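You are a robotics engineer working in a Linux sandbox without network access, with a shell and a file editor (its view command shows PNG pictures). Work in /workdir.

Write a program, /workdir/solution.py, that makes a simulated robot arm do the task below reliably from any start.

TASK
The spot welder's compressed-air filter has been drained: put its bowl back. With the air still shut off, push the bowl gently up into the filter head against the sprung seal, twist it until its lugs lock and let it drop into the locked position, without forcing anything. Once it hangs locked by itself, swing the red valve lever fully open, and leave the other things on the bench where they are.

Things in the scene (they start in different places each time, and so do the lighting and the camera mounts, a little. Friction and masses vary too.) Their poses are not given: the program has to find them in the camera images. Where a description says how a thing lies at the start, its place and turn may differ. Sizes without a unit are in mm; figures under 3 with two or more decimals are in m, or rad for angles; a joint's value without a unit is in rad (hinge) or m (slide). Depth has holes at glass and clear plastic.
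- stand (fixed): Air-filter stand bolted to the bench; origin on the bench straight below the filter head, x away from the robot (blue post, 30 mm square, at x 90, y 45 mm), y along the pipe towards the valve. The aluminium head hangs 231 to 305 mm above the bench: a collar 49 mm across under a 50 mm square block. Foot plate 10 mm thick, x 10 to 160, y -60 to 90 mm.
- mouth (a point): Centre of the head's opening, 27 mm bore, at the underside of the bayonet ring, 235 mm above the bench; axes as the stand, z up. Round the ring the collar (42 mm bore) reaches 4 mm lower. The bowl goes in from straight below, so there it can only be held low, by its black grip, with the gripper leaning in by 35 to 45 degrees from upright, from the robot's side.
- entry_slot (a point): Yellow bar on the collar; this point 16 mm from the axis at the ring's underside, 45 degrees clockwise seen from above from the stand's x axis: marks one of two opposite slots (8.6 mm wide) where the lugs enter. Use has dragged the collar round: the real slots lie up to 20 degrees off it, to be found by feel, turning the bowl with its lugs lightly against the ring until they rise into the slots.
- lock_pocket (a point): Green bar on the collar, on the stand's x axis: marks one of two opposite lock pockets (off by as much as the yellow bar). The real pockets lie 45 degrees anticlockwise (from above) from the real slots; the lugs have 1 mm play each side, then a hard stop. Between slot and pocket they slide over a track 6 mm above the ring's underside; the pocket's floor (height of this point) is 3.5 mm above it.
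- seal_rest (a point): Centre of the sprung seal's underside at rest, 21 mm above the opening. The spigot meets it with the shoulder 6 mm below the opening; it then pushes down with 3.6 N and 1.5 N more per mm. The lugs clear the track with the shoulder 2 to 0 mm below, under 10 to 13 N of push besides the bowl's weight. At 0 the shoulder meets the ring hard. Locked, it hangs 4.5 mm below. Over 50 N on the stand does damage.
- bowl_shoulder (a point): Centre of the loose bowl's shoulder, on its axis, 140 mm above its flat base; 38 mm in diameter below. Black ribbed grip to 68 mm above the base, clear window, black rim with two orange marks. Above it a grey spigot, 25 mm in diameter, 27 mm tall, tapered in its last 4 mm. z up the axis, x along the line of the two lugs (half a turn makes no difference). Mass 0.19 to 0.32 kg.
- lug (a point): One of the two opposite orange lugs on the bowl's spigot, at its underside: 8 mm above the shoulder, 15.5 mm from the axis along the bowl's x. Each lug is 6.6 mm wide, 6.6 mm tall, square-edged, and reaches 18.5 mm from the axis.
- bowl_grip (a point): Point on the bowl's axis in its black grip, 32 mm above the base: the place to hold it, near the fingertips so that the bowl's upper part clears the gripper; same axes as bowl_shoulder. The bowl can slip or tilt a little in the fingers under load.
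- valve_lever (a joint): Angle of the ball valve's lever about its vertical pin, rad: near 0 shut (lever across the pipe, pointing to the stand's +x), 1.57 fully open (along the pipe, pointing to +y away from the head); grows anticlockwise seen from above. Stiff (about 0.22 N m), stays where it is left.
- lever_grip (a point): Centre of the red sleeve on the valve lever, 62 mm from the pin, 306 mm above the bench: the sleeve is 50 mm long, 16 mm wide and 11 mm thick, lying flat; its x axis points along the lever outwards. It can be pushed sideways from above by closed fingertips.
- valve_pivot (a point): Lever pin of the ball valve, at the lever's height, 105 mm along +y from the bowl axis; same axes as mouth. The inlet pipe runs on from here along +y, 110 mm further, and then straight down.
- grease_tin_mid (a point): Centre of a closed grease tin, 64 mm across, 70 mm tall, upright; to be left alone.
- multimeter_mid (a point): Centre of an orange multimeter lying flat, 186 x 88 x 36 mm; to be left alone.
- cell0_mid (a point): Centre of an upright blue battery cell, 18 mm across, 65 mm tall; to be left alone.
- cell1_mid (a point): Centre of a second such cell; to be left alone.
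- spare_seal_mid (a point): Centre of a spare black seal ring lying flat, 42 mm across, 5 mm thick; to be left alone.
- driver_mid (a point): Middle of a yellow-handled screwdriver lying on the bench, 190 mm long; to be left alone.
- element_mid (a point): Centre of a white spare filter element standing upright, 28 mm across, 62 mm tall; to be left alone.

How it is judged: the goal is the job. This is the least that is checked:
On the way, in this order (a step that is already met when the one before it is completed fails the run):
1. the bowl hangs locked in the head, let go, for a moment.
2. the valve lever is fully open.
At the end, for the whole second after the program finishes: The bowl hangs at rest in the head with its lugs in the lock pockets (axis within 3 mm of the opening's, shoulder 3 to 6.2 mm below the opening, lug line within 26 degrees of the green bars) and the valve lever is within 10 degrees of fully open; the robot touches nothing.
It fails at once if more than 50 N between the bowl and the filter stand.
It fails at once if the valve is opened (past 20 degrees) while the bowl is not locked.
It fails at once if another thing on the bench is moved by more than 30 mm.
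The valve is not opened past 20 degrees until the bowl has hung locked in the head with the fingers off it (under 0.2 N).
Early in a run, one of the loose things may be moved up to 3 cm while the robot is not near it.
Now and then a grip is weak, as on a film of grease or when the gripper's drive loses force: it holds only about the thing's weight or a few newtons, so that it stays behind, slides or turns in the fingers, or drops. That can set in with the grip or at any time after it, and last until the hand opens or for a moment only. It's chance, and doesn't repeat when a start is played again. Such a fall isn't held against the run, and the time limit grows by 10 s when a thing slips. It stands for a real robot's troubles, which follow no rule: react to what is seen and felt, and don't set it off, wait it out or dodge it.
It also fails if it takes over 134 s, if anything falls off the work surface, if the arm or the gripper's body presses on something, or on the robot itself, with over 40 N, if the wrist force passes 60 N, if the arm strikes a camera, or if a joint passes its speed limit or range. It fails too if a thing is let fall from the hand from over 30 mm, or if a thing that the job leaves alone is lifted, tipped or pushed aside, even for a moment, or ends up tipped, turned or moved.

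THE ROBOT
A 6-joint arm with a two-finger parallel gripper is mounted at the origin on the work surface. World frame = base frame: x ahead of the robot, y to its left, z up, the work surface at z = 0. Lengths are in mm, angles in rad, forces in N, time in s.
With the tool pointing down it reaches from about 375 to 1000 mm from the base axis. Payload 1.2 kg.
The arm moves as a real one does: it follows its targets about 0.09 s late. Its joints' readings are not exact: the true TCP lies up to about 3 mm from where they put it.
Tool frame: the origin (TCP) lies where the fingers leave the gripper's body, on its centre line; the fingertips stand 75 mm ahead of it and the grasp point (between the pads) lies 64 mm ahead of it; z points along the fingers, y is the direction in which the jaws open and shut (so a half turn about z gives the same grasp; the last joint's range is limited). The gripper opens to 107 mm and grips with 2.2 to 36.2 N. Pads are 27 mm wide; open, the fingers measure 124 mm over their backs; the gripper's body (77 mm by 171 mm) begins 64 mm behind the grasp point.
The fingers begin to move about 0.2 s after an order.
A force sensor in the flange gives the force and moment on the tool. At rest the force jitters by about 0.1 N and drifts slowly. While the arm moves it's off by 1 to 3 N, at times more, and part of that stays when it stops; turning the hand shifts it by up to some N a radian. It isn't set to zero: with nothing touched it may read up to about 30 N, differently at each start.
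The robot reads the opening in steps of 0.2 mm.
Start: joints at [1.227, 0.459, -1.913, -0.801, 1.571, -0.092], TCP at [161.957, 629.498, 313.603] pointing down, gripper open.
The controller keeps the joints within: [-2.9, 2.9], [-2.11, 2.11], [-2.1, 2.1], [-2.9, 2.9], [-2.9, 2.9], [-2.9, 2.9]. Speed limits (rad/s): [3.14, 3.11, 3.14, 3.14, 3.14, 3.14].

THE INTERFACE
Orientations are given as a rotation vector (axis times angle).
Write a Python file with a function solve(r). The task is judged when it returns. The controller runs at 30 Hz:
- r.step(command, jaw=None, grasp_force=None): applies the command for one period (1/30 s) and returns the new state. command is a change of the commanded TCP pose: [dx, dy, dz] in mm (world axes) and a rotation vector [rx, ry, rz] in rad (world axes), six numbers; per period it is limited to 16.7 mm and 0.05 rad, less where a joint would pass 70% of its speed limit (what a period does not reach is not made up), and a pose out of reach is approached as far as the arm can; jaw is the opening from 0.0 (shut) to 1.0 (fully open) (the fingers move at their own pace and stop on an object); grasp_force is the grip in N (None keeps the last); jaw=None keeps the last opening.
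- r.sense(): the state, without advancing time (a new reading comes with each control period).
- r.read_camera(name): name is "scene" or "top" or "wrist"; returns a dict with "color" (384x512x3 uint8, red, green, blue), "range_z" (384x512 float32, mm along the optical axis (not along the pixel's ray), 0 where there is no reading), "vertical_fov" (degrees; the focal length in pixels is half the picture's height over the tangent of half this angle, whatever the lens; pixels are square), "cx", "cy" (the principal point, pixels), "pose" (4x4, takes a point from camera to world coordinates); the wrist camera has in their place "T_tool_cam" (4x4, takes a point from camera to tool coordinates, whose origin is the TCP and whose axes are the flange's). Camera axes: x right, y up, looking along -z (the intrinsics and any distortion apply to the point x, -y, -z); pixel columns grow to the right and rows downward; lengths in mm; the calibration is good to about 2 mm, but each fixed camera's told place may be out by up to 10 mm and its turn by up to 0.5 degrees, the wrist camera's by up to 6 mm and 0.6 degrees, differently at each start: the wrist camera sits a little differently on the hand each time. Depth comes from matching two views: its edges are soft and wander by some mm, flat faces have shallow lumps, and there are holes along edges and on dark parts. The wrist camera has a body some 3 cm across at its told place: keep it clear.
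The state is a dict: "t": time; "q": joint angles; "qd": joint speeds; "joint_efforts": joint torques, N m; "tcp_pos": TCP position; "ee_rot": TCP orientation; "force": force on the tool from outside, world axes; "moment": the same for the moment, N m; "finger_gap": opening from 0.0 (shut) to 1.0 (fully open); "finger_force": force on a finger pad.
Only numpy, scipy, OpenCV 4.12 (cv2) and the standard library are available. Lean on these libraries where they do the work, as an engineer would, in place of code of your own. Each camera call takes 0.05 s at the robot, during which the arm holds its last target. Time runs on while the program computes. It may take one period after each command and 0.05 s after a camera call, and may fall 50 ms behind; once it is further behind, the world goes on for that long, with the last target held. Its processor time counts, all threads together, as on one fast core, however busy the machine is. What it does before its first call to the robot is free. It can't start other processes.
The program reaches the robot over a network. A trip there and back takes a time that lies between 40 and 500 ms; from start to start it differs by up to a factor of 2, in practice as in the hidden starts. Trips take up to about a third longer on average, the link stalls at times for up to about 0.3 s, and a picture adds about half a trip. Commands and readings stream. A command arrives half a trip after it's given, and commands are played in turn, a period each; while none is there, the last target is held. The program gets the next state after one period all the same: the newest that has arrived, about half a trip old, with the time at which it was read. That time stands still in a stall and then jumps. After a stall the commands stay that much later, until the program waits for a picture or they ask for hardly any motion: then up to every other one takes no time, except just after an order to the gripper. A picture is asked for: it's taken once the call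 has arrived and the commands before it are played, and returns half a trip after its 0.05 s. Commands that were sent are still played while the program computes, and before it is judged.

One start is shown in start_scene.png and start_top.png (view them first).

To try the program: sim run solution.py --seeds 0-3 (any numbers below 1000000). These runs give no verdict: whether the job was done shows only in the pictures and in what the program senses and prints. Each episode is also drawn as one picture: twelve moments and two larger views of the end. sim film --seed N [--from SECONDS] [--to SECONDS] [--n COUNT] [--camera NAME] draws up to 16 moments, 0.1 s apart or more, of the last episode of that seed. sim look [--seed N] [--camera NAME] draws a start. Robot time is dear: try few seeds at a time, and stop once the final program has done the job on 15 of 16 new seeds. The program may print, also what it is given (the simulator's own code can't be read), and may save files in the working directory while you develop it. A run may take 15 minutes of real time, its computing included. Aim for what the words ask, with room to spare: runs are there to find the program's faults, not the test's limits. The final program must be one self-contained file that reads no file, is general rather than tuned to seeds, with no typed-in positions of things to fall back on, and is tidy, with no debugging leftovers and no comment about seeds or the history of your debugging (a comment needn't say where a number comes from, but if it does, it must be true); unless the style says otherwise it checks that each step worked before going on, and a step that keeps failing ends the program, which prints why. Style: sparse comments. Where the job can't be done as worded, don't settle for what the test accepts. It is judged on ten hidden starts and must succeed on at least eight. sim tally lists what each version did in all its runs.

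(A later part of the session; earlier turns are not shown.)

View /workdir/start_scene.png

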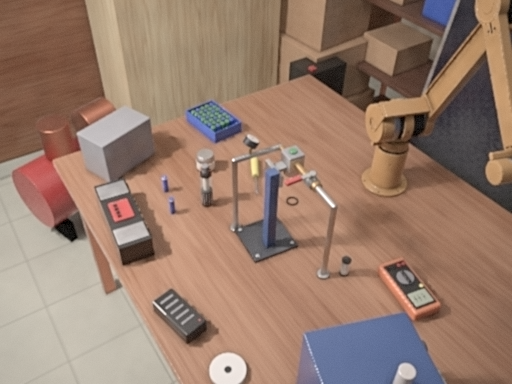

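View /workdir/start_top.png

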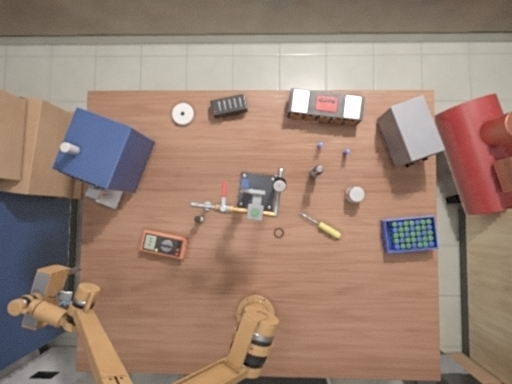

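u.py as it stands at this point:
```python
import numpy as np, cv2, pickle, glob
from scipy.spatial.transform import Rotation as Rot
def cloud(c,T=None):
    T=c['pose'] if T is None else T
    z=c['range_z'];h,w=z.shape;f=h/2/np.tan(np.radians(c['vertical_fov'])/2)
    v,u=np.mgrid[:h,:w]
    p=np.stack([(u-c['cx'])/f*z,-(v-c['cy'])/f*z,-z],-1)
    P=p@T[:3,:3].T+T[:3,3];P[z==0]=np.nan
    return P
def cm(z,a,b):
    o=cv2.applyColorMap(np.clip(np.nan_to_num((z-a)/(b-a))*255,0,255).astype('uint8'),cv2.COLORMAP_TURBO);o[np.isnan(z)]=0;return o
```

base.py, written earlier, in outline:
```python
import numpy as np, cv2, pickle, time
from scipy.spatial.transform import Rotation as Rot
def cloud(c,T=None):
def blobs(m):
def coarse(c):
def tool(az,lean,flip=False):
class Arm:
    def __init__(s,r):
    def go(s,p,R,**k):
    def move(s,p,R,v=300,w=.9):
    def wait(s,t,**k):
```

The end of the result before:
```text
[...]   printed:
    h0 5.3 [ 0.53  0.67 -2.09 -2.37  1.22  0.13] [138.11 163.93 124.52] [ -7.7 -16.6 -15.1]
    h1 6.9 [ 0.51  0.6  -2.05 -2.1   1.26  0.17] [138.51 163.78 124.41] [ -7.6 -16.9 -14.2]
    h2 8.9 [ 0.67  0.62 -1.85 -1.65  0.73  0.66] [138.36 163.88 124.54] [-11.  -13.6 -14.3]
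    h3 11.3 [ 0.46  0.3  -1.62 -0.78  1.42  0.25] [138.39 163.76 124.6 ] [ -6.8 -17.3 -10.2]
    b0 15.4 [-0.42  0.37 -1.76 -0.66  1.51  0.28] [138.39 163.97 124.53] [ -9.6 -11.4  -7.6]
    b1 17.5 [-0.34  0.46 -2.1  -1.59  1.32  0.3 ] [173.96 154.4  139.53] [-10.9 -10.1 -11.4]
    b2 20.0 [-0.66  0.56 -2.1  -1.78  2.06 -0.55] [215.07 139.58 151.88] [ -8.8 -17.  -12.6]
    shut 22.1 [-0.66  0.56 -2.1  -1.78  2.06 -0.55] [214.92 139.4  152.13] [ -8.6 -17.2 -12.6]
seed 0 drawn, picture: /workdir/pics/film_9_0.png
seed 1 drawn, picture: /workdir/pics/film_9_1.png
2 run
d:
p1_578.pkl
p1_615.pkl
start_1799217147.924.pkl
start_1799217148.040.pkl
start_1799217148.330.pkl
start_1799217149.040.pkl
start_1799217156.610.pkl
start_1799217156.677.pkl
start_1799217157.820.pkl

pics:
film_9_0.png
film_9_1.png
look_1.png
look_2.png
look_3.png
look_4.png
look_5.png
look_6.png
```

```bash
cd /workdir; cat > fit.py <<'E'
from u import *
from scipy.optimize import least_squares
import itertools
np.set_printoptions(precision=3,suppress=True)
L=sum([pickle.load(open(f,'rb'))['log'] for f in glob.glob('d/p1_*')],[])[::4]
q=np.array([l['q'] for l in L]);p=np.array([l['tcp_pos'] for l in L]);R=Rot.from_rotvec([l['ee_rot'] for l in L])
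E=lambda a,t:Rot.from_euler(a,t)
best=[]
for s in itertools.product([1,-1],repeat=5):
  for ax5 in 'xz':
   for ax6 in 'xyz':
    if ax5==ax6: continue
    M=E('z',q[:,0])*E('y',s[0]*q[:,1]+s[1]*q[:,2]+s[2]*q[:,3])*E(ax5,s[3]*q[:,4])*E(ax6,s[4]*q[:,5])
    D=M.inv()*R;best.append(((D*D.mean().inv()).magnitude().max(),s,ax5,ax6,D.mean().as_matrix().round(3)))
best.sort(key=lambda b:b[0])
for b in best[:4]:print(b)
_,s,ax5,ax6,_=best[0]
R1=E('z',q[:,0]);R2=R1*E('y',s[0]*q[:,1]);R3=R2*E('y',s[1]*q[:,2]);R4=R3*E('y',s[2]*q[:,3]);R5=R4*E(ax5,s[3]*q[:,4])
A=np.concatenate([x.as_matrix() for x in(R1,R2,R3,R4,R5)],2).reshape(-1,15)
x=np.linalg.lstsq(A,p.ravel(),rcond=1e-6)[0];print(x.reshape(5,3),abs(A@x-p.ravel()).max())
E
python3 fit.py; python3 -c "
from u import *
D=pickle.load(open('d/p1_615.pkl','rb'))
im=[c['color'][...,::-1] for c in D['pics']]
cv2.imwrite('m.png',np.vstack([np.hstack(im[:4]),np.hstack(im[4:]),np.hstack([D['sc']['color'][...,::-1],D['tp']['color'][...,::-1]]*2)]))"
```

View /workdir/m.png

View /workdir/pics/film_9_0.png

```text
(np.float64(1.3460738804684947e-15), (1, -1, 1, 1, -1), 'z', 'y', array([[ 0., -1., -0.],
       [ 0.,  0., -1.],
       [ 1.,  0.,  0.]]))
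(np.float64(0.625316085860133), (-1, -1, 1, 1, -1), 'x', 'y', array([[ 0.768, -0.045,  0.639],
       [ 0.628, -0.144, -0.765],
       [ 0.127,  0.989, -0.082]]))
(np.float64(0.6674725872191684), (1, 1, 1, -1, 1), 'z', 'x', array([[ 0.073,  0.997,  0.036],
       [-0.793,  0.08 , -0.604],
       [-0.605,  0.016,  0.796]]))
(np.float64(0.7489600384229735), (-1, -1, 1, 1, -1), 'z', 'x', array([[-0.011, -0.998, -0.058],
       [-0.78 ,  0.045, -0.625],
       [ 0.626,  0.038, -0.779]]))
[[   0.      14.99   263.58 ]
 [  -0.      14.99   518.4  ]
 [   0.      14.99   379.15 ]
 [   0.      14.99    76.895]
 [  -0.    -142.69    76.895]] 7.958078640513122e-13
```

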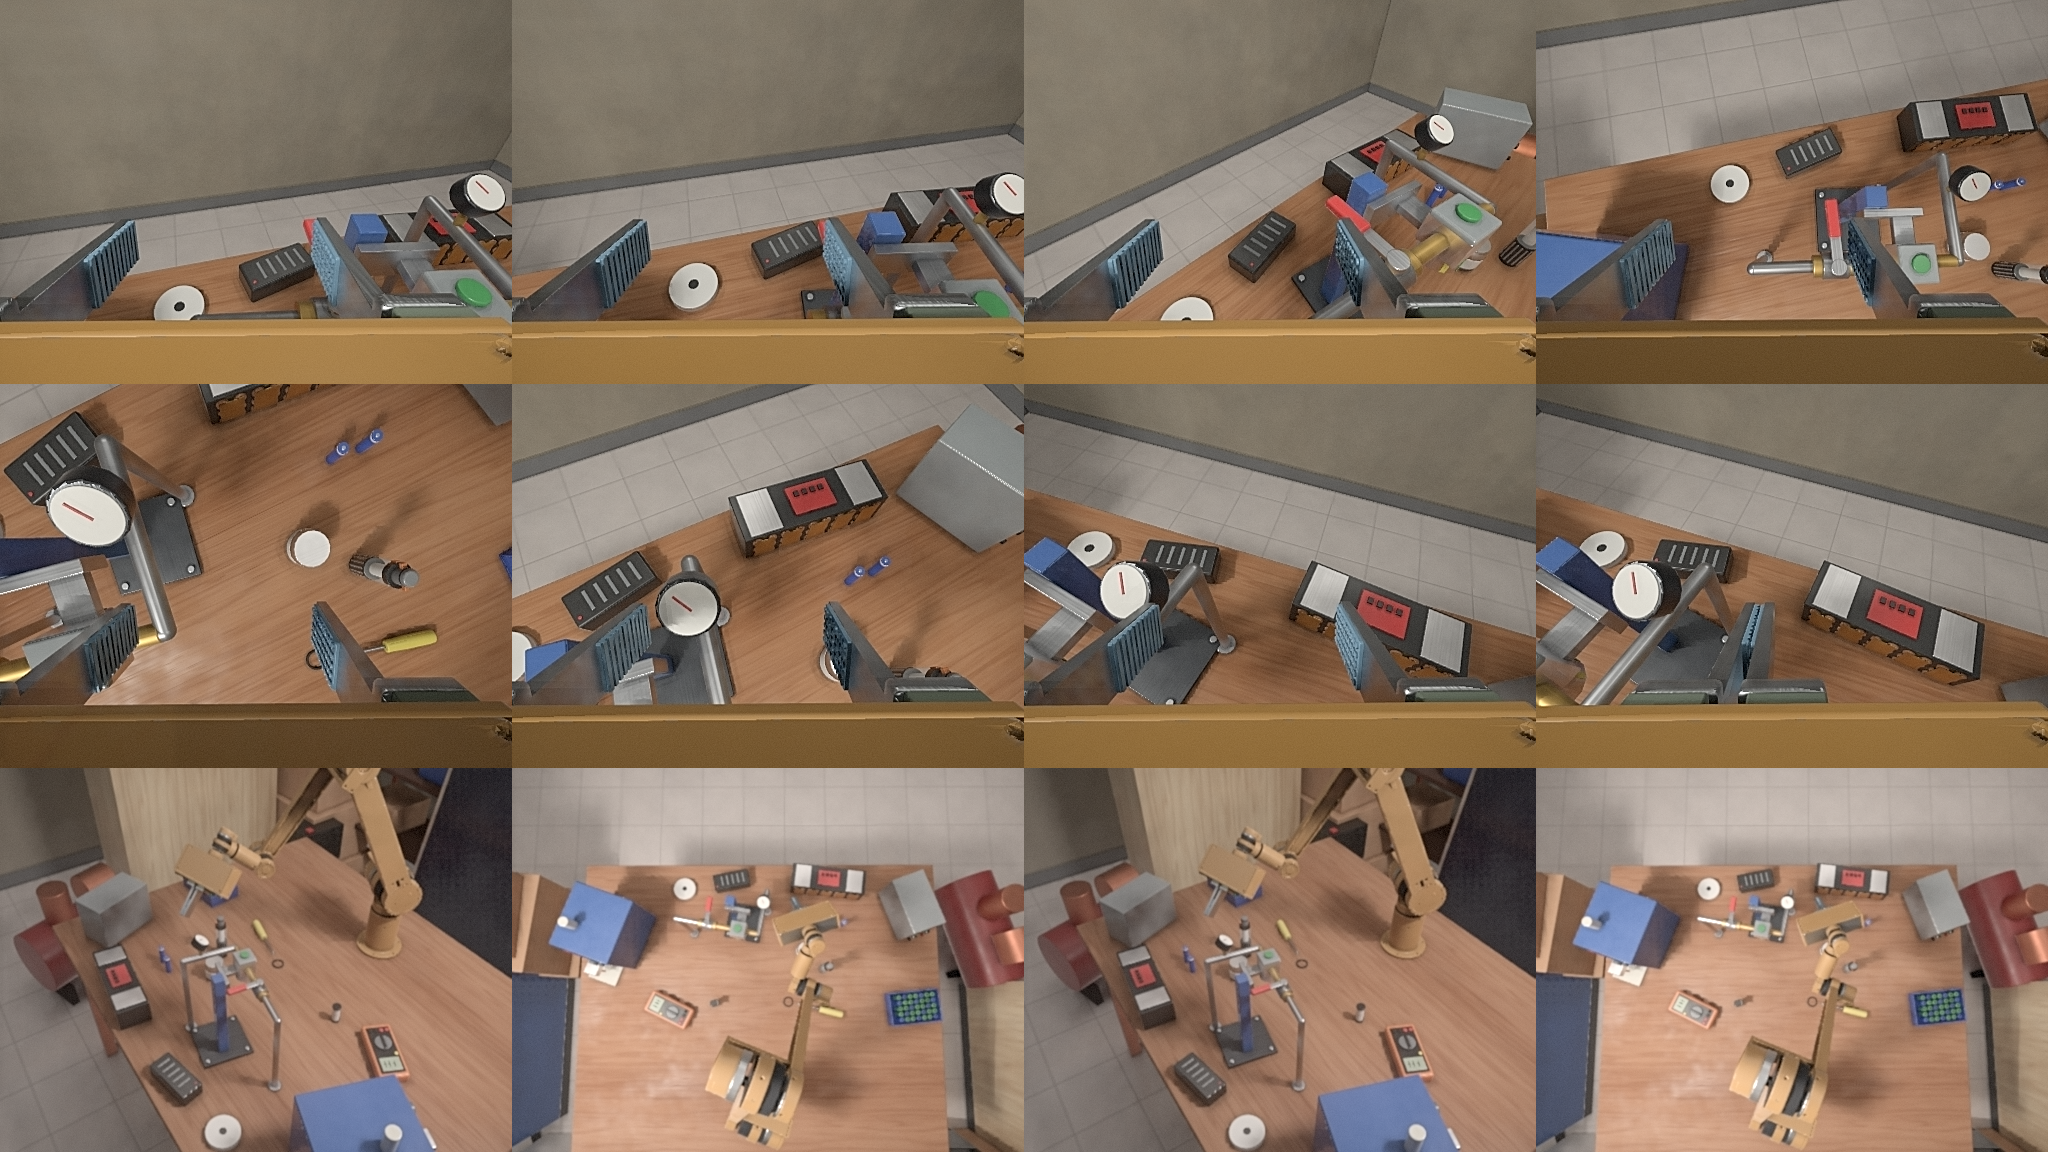

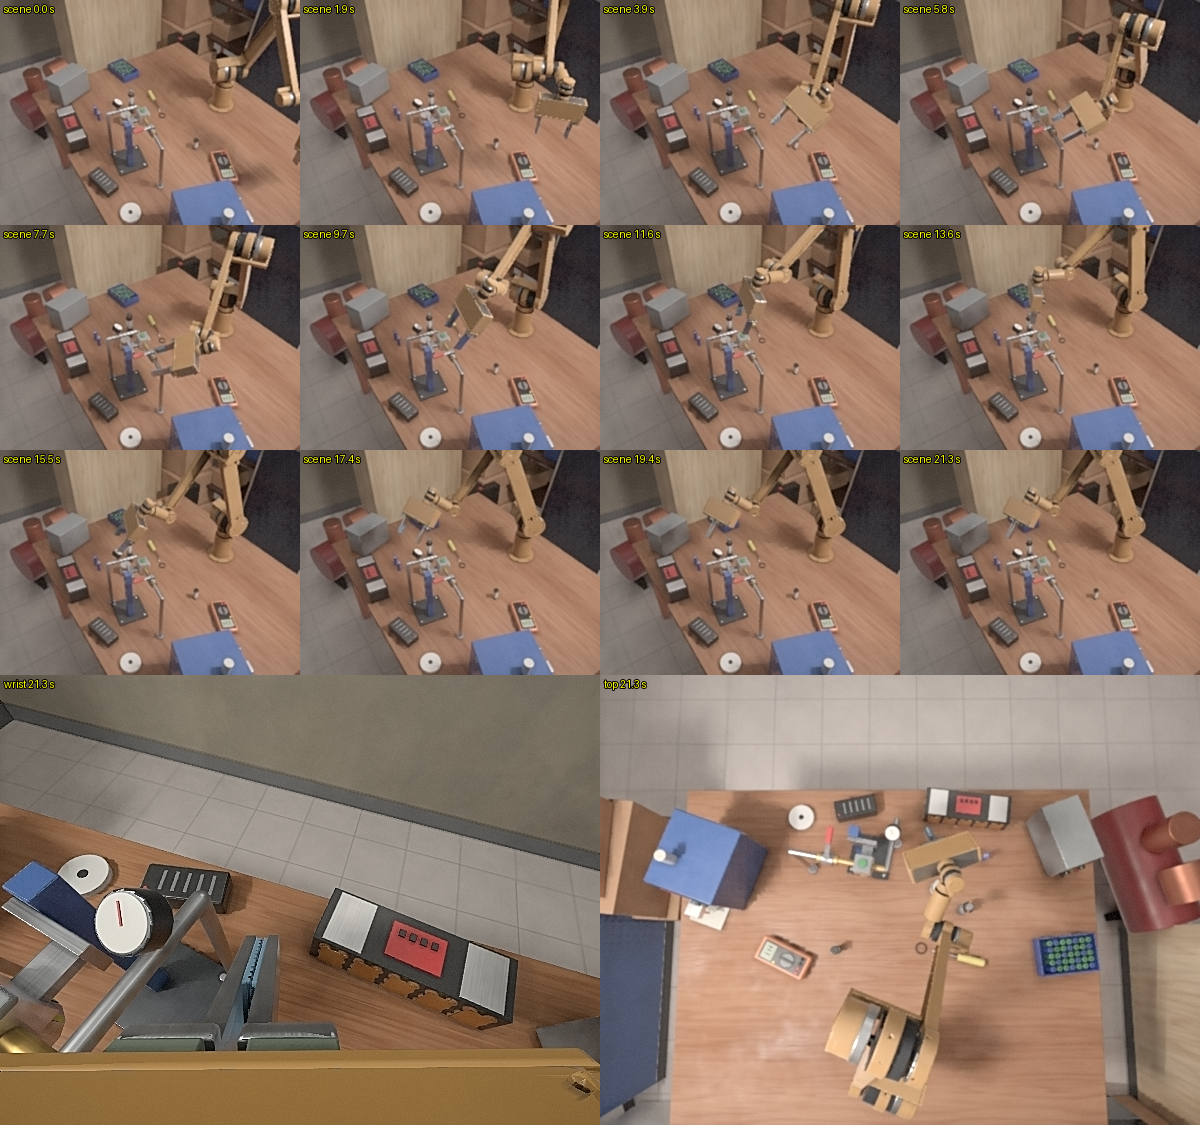

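```bash
cd /workdir; cat >> base.py <<'E'
D_=Rot.from_matrix([[0,-1,0],[0,0,-1],[1,0,0]])
def fk(q):
    R1=Rot.from_euler('z',q[0]);a,b,c=q[1],q[1]-q[2],q[1]-q[2]+q[3]
    R=R1*Rot.from_euler('YZY',[c,q[4],-q[5]])*D_
    p=R1.apply([518.4*np.sin(a)+379.15*np.sin(b)+153.79*np.sin(c),59.96,263.58+518.4*np.cos(a)+379.15*np.cos(b)+153.79*np.cos(c)])
    return p+R.apply([0,0,142.69]),R
def ik(p,R,sg=-1):
    z=R.apply([0,0,1.]);W=p-142.69*z;rr=np.sqrt(W[0]**2+W[1]**2-59.96**2)
    q1=np.arctan2(W[1],W[0])-np.arctan2(59.96,rr)
    M=(Rot.from_euler('z',-q1)*R*D_.inv()).as_matrix()
    q5=sg*np.arccos(M[1,1]);c=np.arctan2(sg*M[2,1],-sg*M[0,1])%(2*np.pi);q6=-np.arctan2(sg*M[1,2],sg*M[1,0])
    x,h=rr-153.79*np.sin(c),W[2]-263.58-153.79*np.cos(c)
    e=np.arccos(np.clip((x*x+h*h-518.4**2-379.15**2)/(2*518.4*379.15),-1,1))
    q2=np.arctan2(x,h)-np.arctan2(379.15*np.sin(e),518.4+379.15*np.cos(e))
    return np.array([q1,q2,-e,c-q2-e,q5,q6])
E
python3 -c "
from base import *
np.set_printoptions(precision=2,suppress=True,linewidth=200)
D=pickle.load(open('d/p1_615.pkl','rb'))
l=D['log'][200];print(l['q'],ik(l['tcp_pos'],Rot.from_rotvec(l['ee_rot']),1),fk(l['q'])[0],l['tcp_pos'])
F=Rot.from_euler('z',np.pi)
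for g in ([461,139,95],[615,66,95],[420,-132,32],[521,-440,32]):
  print(g)
  for lean in (35,45,55):
    print(lean,[ (az,*[round(float(ik(g-R.apply([0,0,68]),R,sg)[2]),2) for sg in(1,-1)]) for az in (-90,-45,0,45,90) for R in [tool(np.radians(az),np.radians(lean))*F]])
c=D['pics'][-1];P=cloud(c,c['T_tool_cam'])
for v in range(215,384,8):print(v,P[v,235],P[v,170],P[v,330],P[v,60])
c=D['pics'][0];P=cloud(c,c['T_tool_cam'])
for v in range(215,384,8):print(v,P[v,110],P[v,50],P[v,330],P[v,430])
"
```

```text
[ 0.55  0.6  -1.8  -1.28  0.57  1.04] [ 0.55  0.6  -1.8  -1.28  0.57  1.04] [646.45 324.11 410.72] [646.45 324.11 410.72]
[461, 139, 95]
35 [(-90, -2.32, -1.46), (-45, -2.57, -1.75), (0, -2.67, -2.0), (45, -2.68, -1.95), (90, -2.52, -1.67)]
45 [(-90, -2.26, -1.42), (-45, -2.56, -1.78), (0, -2.64, -2.12), (45, -2.68, -2.04), (90, -2.52, -1.67)]
55 [(-90, -2.2, -1.39), (-45, -2.54, -1.8), (0, -2.58, -2.24), (45, -2.63, -2.13), (90, -2.5, -1.66)]
[615, 66, 95]
35 [(-90, -2.03, -0.99), (-45, -2.25, -1.4), (0, -2.33, -1.62), (45, -2.3, -1.47), (90, -2.1, -1.11)]
45 [(-90, -2.0, -0.95), (-45, -2.24, -1.47), (0, -2.32, -1.76), (45, -2.31, -1.56), (90, -2.09, -1.1)]
55 [(-90, -1.96, -0.92), (-45, -2.21, -1.55), (0, -2.28, -1.89), (45, -2.28, -1.65), (90, -2.06, -1.09)]
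[420, -132, 32]
35 [(-90, -2.6, -1.8), (-45, -2.68, -2.1), (0, -2.72, -2.12), (45, -2.67, -1.85), (90, -2.41, -1.58)]
45 [(-90, -2.58, -1.79), (-45, -2.62, -2.2), (0, -2.67, -2.23), (45, -2.67, -1.85), (90, -2.34, -1.54)]
55 [(-90, -2.56, -1.77), (-45, -2.53, -2.3), (0, -2.58, -2.33), (45, -2.66, -1.84), (90, -2.26, -1.5)]
[521, -440, 32]
35 [(-90, -2.05, -1.18), (-45, -2.12, -1.43), (0, -2.09, -1.25), (45, -1.92, -0.75), (90, -1.62, -0.0)]
45 [(-90, -2.03, -1.27), (-45, -2.1, -1.58), (0, -2.09, -1.35), (45, -1.9, -0.72), (90, -1.5, -0.0)]
55 [(-90, -1.98, -1.36), (-45, -2.05, -1.72), (0, -2.05, -1.44), (45, -1.87, -0.68), (90, -1.37, -0.0)]
215 [-118.62  -21.25  417.54] [-125.59 -153.6   435.9 ] [-102.35  150.92  374.61] [ -31.66 -185.59  187.18]
223 [ 9.71  7.94 64.77] [-137.69 -150.74  423.34] [-112.33  148.3   361.86] [ -21.03 -150.61  139.48]
231 [10.13  8.86 52.6 ] [-150.55 -148.87  413.8 ] [-123.39  146.75  352.93] [ -26.66 -148.69  135.22]
239 [10.02  9.58 43.1 ] [-158.09 -143.42  393.92] [-133.22  144.64  342.2 ] [ -37.97 -156.25  143.16]
247 [ 8.88 10.04 36.75] [-167.82 -140.1   380.47] [-144.46  143.6   335.19] [ -47.58 -160.32  146.49]
255 [ 6.1  10.18 34.08] [-179.05 -138.11  370.98] [-169.68  150.23  354.09] [-176.6  -336.2   366.39]
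263 [ 7.72 10.97 24.09] [-189.63 -135.94  361.07] [-192.96  155.17  366.93] [-189.55 -334.71  360.82]
271 [ 5.89 11.19 20.71] [-199.33 -133.49  350.48] [-214.08  158.55  374.36] [-199.62 -329.64  350.84]
279 [ 4.8  11.49 16.49] [-209.86 -131.73  341.93] [-224.06  156.45  363.62] [-209.19 -324.45  340.82]
287 [-0.45 11.22 18.59] [-218.73 -129.27  331.53] [-233.3   154.22  352.57] [-219.34 -320.41  332.31]
295 [12.07 13.16 -3.74] [ 9.29 -9.95  0.02] [-244.06  152.83  344.36] [-228.96 -316.15  323.61]
303 [ 16.17  13.94 -13.05] [ 15.93  -5.52 -12.76] [-253.22  150.91  334.53] [ -69.46 -130.28   97.35]
311 [ 15.64  14.14 -15.84] [ 15.68  -4.58 -15.9 ] [-262.02  149.01  324.86] [ -71.45 -126.21   90.94]
319 [ 18.85  14.73 -22.79] [ 14.89  -3.96 -18.16] [nan nan nan] [ -69.64 -118.68   80.56]
327 [ 18.79  14.94 -25.5 ] [ 20.21  -0.81 -27.09] [ 18.7   38.85 -25.39] [ 19.48 -28.39 -26.29]
335 [ 19.21  15.17 -28.53] [ 18.37  -0.79 -27.64] [ 18.61  38.21 -27.88] [ 19.99 -26.16 -29.38]
343 [ 19.04  15.34 -30.75] [ 18.71   0.09 -30.42] [ 18.91  37.49 -30.6 ] [ 18.6  -25.77 -30.31]
351 [ 19.06  15.51 -32.99] [ 18.96   0.86 -32.9 ] [ 18.11  37.16 -32.06] [ 19.35 -23.56 -33.29]
359 [ 19.12  15.67 -35.13] [ 18.23   1.23 -34.31] [ 18.82  36.39 -34.84] [ 18.44 -22.89 -34.51]
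367 [ 20.03  15.9  -37.9 ] [ 19.27   2.2  -37.22] [ 17.65  36.24 -35.75] [ 18.58 -21.4  -36.62]
375 [ 18.91  15.94 -38.73] [ 19.76   2.93 -39.47] [ 17.8   35.7  -37.76] [ 19.88 -19.12 -39.58]
383 [ 19.37  16.11 -40.84] [ 19.23   3.27 -40.73] [ 17.88  35.22 -39.59] [ 18.99 -18.61 -40.54]
215 [-550.42 -912.65 1560.11] [ -516.7  -1223.41  1470.6 ] [-603.82  529.84 1702.58] [-67.28 265.94 281.84]
223 [-612.51 -930.46 1578.22] [ -573.73 -1243.86  1483.64] [ 4.37 66.61 77.83] [-164.59  408.59  489.22]
231 [  9.6  -58.66  53.75] [ -626.29 -1253.33  1482.78] [10.07 59.72 52.76] [nan nan nan]
239 [  9.21 -54.06  44.74] [ -656.23 -1222.88  1433.05] [10.62 56.85 41.87] [-177.54  377.43  434.86]
247 [  6.48 -52.7   41.38] [ -677.13 -1181.58  1370.79] [ 9.66 55.2  35.25] [-61.49 198.89 173.79]
255 [  3.05 -52.24  39.59] [ -702.23 -1151.33  1322.6 ] [ 7.17 54.57 32.15] [nan nan nan]
263 [ -1.12 -52.58  39.14] [ -719.14 -1112.6   1264.92] [ 4.94 53.87 28.86] [-79.44 201.35 173.06]
271 [ -5.18 -52.78  38.46] [  1.78 -73.25  27.27] [ 0.77 54.18 28.96] [-58.21 167.79 123.83]
279 [ -8.89 -52.64  37.21] [  9.91 -58.17   8.7 ] [-2.83 54.2  28.09] [-61.18 163.87 116.63]
287 [-12.82 -52.71  36.31] [  9.27 -55.34   4.63] [-6.65 54.32 27.52] [-66.99 163.26 114.09]
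295 [nan nan nan] [  6.5  -55.26   3.79] [-10.71  54.52  27.23] [15.29 75.17 -8.1 ]
303 [-279.1  -260.08  367.72] [  3.18 -55.81   3.67] [nan nan nan] [ 15.8   72.36 -12.55]
311 [-284.51 -252.84  352.27] [  1.02 -55.06   2.07] [-76.35  77.15  97.05] [ 15.2   70.79 -15.27]
319 [nan nan nan] [  0.94 -52.2   -1.88] [nan nan nan] [ 19.75  64.83 -23.81]
327 [ 19.2  -16.19 -25.97] [ 18.27 -32.09 -24.94] [ 18.49  38.93 -25.16] [ 19.5   63.36 -26.28]
335 [ 19.19 -14.88 -28.52] [ 19.31 -29.18 -28.66] [ 18.98  38.08 -28.28] [ 19.33  61.94 -28.64]
343 [ 18.19 -14.31 -29.89] [ 19.17 -27.58 -30.89] [nan nan nan] [ 19.38  60.45 -31.07]
351 [ 19.47 -12.32 -33.4 ] [ 18.48 -26.59 -32.44] [ 18.95  36.89 -32.87] [ 19.53  58.98 -33.43]
359 [ 18.9  -11.61 -34.93] [ 19.09 -24.52 -35.12] [ 19.42  36.2  -35.41] [ 19.38  57.83 -35.36]
367 [ 19.58 -10.19 -37.5 ] [ 19.   -23.18 -36.99] [ 19.15  35.78 -37.1 ] [ 19.12  56.82 -37.07]
375 [ 19.33  -9.4  -39.1 ] [ 19.32 -21.58 -39.1 ] [ 18.65  35.45 -38.5 ] [ 19.21  55.64 -38.97]
383 [ 19.18  -8.6  -40.69] [ 17.39 -21.86 -39.22] [ 19.06  34.89 -40.57] [ 18.94  54.77 -40.47]
```

```bash
cd /workdir; cat >> base.py <<'E'
FL=Rot.from_euler('z',np.pi)
def T(az,lean): return tool(az,lean)*FL
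def jpath(A,f):
    u=np.linspace(0,1,61);Q=[f(x) for x in u];F=[fk(q) for q in Q]
    c=[max(np.linalg.norm(b[0]-a[0])/15,(b[1]*a[1].inv()).magnitude()/.045,abs(q1-q0).max()/.06,1e-4) for a,b,q0,q1 in zip(F,F[1:],Q,Q[1:])]
    c=np.r_[0,np.cumsum(c)];n=int(c[-1])+12
    v=np.minimum(1,np.minimum(np.arange(1,n+1),np.arange(n,0,-1))/12);s=np.cumsum(v)/v.sum()*c[-1]
    for x in np.interp(s,c,u):A.go(*fk(f(x)))
def jmove(A,p,R):
    q0=ik(A.p,A.R);q1=ik(np.array(p,float),R);assert q1[2]>-2.08,q1
    jpath(A,lambda x:q0+x*(q1-q0))
def flip(A,q1):
    q0=A.s['q'].copy();ph=lambda q:q[1]-q[2]+q[3]
    def f(x):
        q=q0+x*(q1-q0);xc=q0[4]/(q0[4]-q1[4]);g=np.interp(x,[0,xc-.08,xc+.08,1],[0,.5,.5,1])
        q[3]=ph(q0)+g*(ph(q1)-ph(q0))-q[1]+q[2];q[5]=q0[5]+g*(q1[5]-q0[5]);return q
    jpath(A,f)
def sync(A):
    A.wait(.8);print('sync',A.s['t'],(A.s['tcp_pos']-A.p).round(2),(Rot.from_rotvec(A.s['ee_rot'])*A.R.inv()).as_rotvec().round(4),A.s['q'].round(2))
    A.p=A.s['tcp_pos'].copy();A.R=Rot.from_rotvec(A.s['ee_rot'])
E
cat base.py > p2.py; cat >> p2.py <<'E'
def solve(r):
    A=Arm(r);top=r.read_camera('top');h,l,yaw,b=coarse(top);b=b[0];ex=[]
    cam=np.array([70.5,20.3,-83.1]);ax=np.array([-.2555,0,.967])
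    def view(t,az,lean,d,tag):
        R=T(az,lean);jmove(A,t-R.apply(cam+d*ax),R);A.pic(tag);ex.append((r.read_camera('scene'),r.read_camera('top'),A.s))
    flip(A,np.array([.7,0.0,-1.3,3.0-.2,-1.57,0]));sync(A)
    if A.s['q'][4]>0:return
    for R in (T(.7+np.pi/2,0),T(.7,.5),T(.7-np.pi/2,-.0),T(.7,-.0)):
        q=ik(np.array([500,400,560.]),R);print(q)
        if abs(q[3])<2.85:
            jmove(A,[500,400,560],R);A.pic('show');ex.append((r.read_camera('scene'),r.read_camera('top'),A.s))
    H=np.r_[h[:2],300]
    view(H+[0,0,80],yaw,.5,230,'h')
    view(H,yaw,.5,230,'h0')
    view(H,yaw,.78,200,'h1')
    view(H,yaw+.7,.78,200,'h2')
    view(H,yaw-.7,.78,200,'h3')
    view(H+[0,0,100],yaw,.5,250,'h')
    az=np.arctan2(b[1],b[0])
    view(np.r_[b[:2],300],az,.1,230,'b')
    view(np.r_[b[:2],165],az,.0,210,'b0')
    view(np.r_[b[:2],155],az,.6,200,'b1')
    pickle.dump(dict(top=top,log=A.log,pics=A.pics,ex=ex),open(f'/workdir/d/p2_{int(h[0])}.pkl','wb'))
E
python3 - <<'E'
import sys;sys.path.insert(0,'/workdir')
from base import *
np.set_printoptions(precision=2,suppress=True)
print(fk([.7,0.0,-1.3,2.8,-1.57,0]))
for R in (T(.7+np.pi/2,0),T(.7,.5),T(.7-np.pi/2,-.0),T(.7,-.0)):print(ik(np.array([500,400,560.]),R))
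cam=np.array([70.5,20.3,-83.1]);ax=np.array([-.2555,0,.967])
for t,az,le,d in [([615,66,380],-.17,.5,230),([615,66,300],-.17,.5,230),([615,66,300],-.17,.78,200),([615,66,300],-.87,.78,200),([615,66,400],-.17,.5,250),([500,-241,300],-.45,.1,230),([500,-241,165],-.45,0,210),([500,-241,155],-.45,.6,200)]:
    R=T(az,le);p=t-R.apply(cam+d*ax);print(p,ik(p,R))
E
```

```text
(array([207.35, 252.9 , 678.24]), Rotation.from_matrix(array([[-0.63, -0.64,  0.44],
                            [-0.53,  0.77,  0.37],
                            [-0.57, -0.  , -0.82]])))
[ 0.58  1.06 -0.    3.65 -1.57 -1.69]
[ 0.57  0.71 -0.58  2.92 -1.63 -0.12]
[ 0.58  1.06 -0.    3.65 -1.57  1.45]
[ 0.58  1.06 -0.    3.65 -1.57 -0.12]
[555.89  55.55 507.88] [ 0.01  0.49 -1.11  2.61 -1.48  0.16]
[555.89  55.55 427.88] [ 0.01  0.52 -1.29  2.41 -1.48  0.16]
[548.71  56.78 392.06] [ 0.03  0.41 -1.53  2.   -1.43  0.14]
[558.36 101.66 392.06] [ 0.23  0.63 -1.28  2.38 -0.89  0.95]
[542.33  57.88 542.4 ] [ 0.02  0.47 -1.07  2.68 -1.48  0.17]
[ 489.16 -258.31  439.79] [-0.6   0.66 -1.12  2.84 -1.59 -0.15]
[ 506.34 -266.61  284.97] [-0.59  0.85 -1.21  2.65 -1.57 -0.14]
[ 449.51 -239.15  256.99] [-0.64  0.54 -1.75  1.84 -1.68 -0.15]
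```

```bash
cd /workdir; python3 - <<'E'
s=open('p2.py').read()
s=s.replace("for R in (T(.7+np.pi/2,0),T(.7,.5),T(.7-np.pi/2,-.0),T(.7,-.0)):","for R in (T(.7,.8),T(.7,.8)*Rot.from_euler('z',1.57),T(.7,1.5)*Rot.from_euler('z',1.57),T(.7,2.3)*Rot.from_euler('z',1.57),T(.7,2.3),T(.7,.8)):").replace("np.array([500,400,560.])","np.array([500,400,600.])").replace("[500,400,560]","[500,400,600]")
open('p2.py','w').write(s)
E
sim run p2.py --seeds 0
```

```text
seed 0: ran (48.85 s, 0.09 s of it while the program computed)
  peaks (forces smoothed over 0.04 s; joint_speed as a share of its limit): {'wrist_N': 1.95, 'joint_speed': 0.56}
  printed:
    sync 4.4 [ -7.42  -0.65 -11.93] [-0.037  -0.0236 -0.0304] [ 0.75 -0.01 -1.34  2.77 -1.49  0.04]
    [ 0.55825203  0.56859228 -0.71121196  2.63762328 -1.6723142  -0.09909787]
    show 6.5 [ 0.56  0.57 -0.71  2.64 -1.67 -0.1 ] [-0.42 -0.34  1.05] [  2.3   1.5 -37.2]
    [ 0.55825203  0.56859228 -0.71121196  2.63762328 -1.6723142   1.47090213]
    show 9.8 [ 0.56  0.57 -0.71  2.64 -1.67  1.47] [ 0.14  0.17 -0.11] [ -0.   15.1 -29.7]
    [ 0.54683784  0.2460784  -1.33229863  1.63484769 -1.72357179  1.55908065]
    show 12.6 [ 0.55  0.25 -1.33  1.63 -1.72  1.56] [ 0.28  0.09 -0.3 ] [  0.1  16.  -28.6]
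    [ 0.55717501  0.15906005 -1.83678355  0.41145766 -1.67714026  1.66552166]
    show 15.4 [ 0.56  0.16 -1.84  0.41 -1.68  1.67] [ 0.23  0.03 -0.2 ] [  0.5  15.7 -28.4]
    [ 0.55717501  0.15906005 -1.83678355  0.41145766 -1.67714026  0.09552166]
    show 18.5 [ 0.56  0.16 -1.84  0.41 -1.68  0.1 ] [ 0.07 -0.02 -0.12] [ 13.8  11.  -36.1]
    [ 0.55825203  0.56859228 -0.71121196  2.63762328 -1.6723142  -0.09909787]
    show 22.0 [ 0.56  0.57 -0.71  2.64 -1.67 -0.1 ] [ 0.04 -0.04  0.01] [  2.3   1.9 -37.1]
    h 24.9 [ 0.03  0.5  -1.11  2.62 -1.45  0.22] [ 0.12  0.39 -0.1 ] [ -3.    8.5 -34.2]
    h0 27.3 [ 0.03  0.52 -1.28  2.42 -1.45  0.22] [0.12 0.   0.18] [ -2.6   7.8 -34.2]
    h1 29.7 [ 0.05  0.42 -1.52  2.01 -1.39  0.19] [ 0.27 -0.04  0.04] [ -0.3   7.4 -36.9]
    h2 32.4 [-0.18  0.49 -1.44  2.12 -2.02 -0.51] [ 0.17  0.07 -0.42] [  1.1   2.8 -36.7]
    h3 35.7 [ 0.24  0.65 -1.26  2.43 -0.87  1.02] [ 0.05 -0.03  0.18] [  1.7  11.4 -36.8]
    h 38.5 [ 0.03  0.47 -1.06  2.69 -1.45  0.22] [ 0.17 -0.04 -0.15] [ -1.8   7.5 -34.5]
    b 41.3 [-0.6   0.66 -1.12  2.84 -1.59 -0.15] [ 0.47  0.63 -0.1 ] [ -2.9  10.8 -30.2]
    b0 43.8 [-0.59  0.85 -1.21  2.65 -1.57 -0.14] [0.08 0.03 0.44] [ -4.1  11.  -28.9]
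    b1 46.5 [-0.64  0.54 -1.75  1.84 -1.68 -0.16] [ 0.23 -0.01 -0.06] [ -1.4   9.6 -35.4]
seed 0 drawn, picture: /workdir/pics/film_10_0.png
1 run
```

```bash
cd /workdir; python3 -c "
from u import *
from base import *
D=pickle.load(open('d/p2_615.pkl','rb'))
im=[c['color'][...,::-1] for c in D['pics'][6:]]
cv2.imwrite('m.png',np.vstack([np.hstack(im[:3]),np.hstack(im[3:6]),np.hstack(im[6:9])]))
def proj(c,p):
    T=np.linalg.inv(c['pose']);q=T[:3,:3]@p+T[:3,3];f=192/np.tan(np.radians(c['vertical_fov'])/2);return c['cx']+f*q[0]/-q[2],c['cy']-f*q[1]/-q[2]
rows=[]
for k in (0,1):
  r=[]
  for e in D['ex'][:5]:
    u,v=proj(e[k],e[2]['tcp_pos'])
    r.append(cv2.resize(cv2.getRectSubPix(e[k]['color'][...,::-1].copy(),(160,160),(u,v)),(400,400),interpolation=cv2.INTER_CUBIC))
  rows.append(np.hstack(r))
for k in (0,1):
  r=[]
  for e in D['ex'][6:11]:
    u,v=proj(e[k],e[2]['tcp_pos'])
    r.append(cv2.resize(cv2.getRectSubPix(e[k]['color'][...,::-1].copy(),(240,240),(u,v)),(400,400),interpolation=cv2.INTER_CUBIC))
  rows.append(np.hstack(r))
cv2.imwrite('m2.png',np.vstack(rows))
np.set_printoptions(precision=3,suppress=True)
for l in D['log'][30:110:4]:print(l['q'])
"
```

View /workdir/m.png

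View /workdir/m2.png

```text
[ 1.158  0.399 -1.832 -0.262  1.157 -0.079]
[ 1.125  0.371 -1.794 -0.012  0.964 -0.072]
[ 1.102  0.351 -1.768  0.164  0.828 -0.068]
[ 1.084  0.334 -1.746  0.31   0.716 -0.064]
[ 1.065  0.318 -1.724  0.456  0.603 -0.061]
[ 1.035  0.292 -1.69   0.683  0.428 -0.055]
[ 1.018  0.276 -1.67   0.82   0.321 -0.053]
[ 0.978  0.237 -1.636  0.926  0.085 -0.084]
[ 0.961  0.221 -1.61   0.993 -0.017 -0.059]
[ 0.932  0.201 -1.567  1.102 -0.201 -0.046]
[ 0.906  0.174 -1.535  1.318 -0.375 -0.035]
[ 0.887  0.156 -1.513  1.492 -0.506 -0.027]
[ 0.874  0.142 -1.498  1.607 -0.592 -0.021]
[ 0.848  0.114 -1.469  1.837 -0.766 -0.011]
[ 0.83   0.092 -1.448  2.008 -0.896 -0.002]
[ 0.807  0.064 -1.421  2.223 -1.06   0.009]
[ 0.795  0.049 -1.406  2.335 -1.146  0.015]
[ 0.772  0.019 -1.375  2.562 -1.322  0.028]
[ 0.762  0.006 -1.361  2.655 -1.394  0.034]
[ 0.752 -0.007 -1.346  2.754 -1.472  0.04 ]
```

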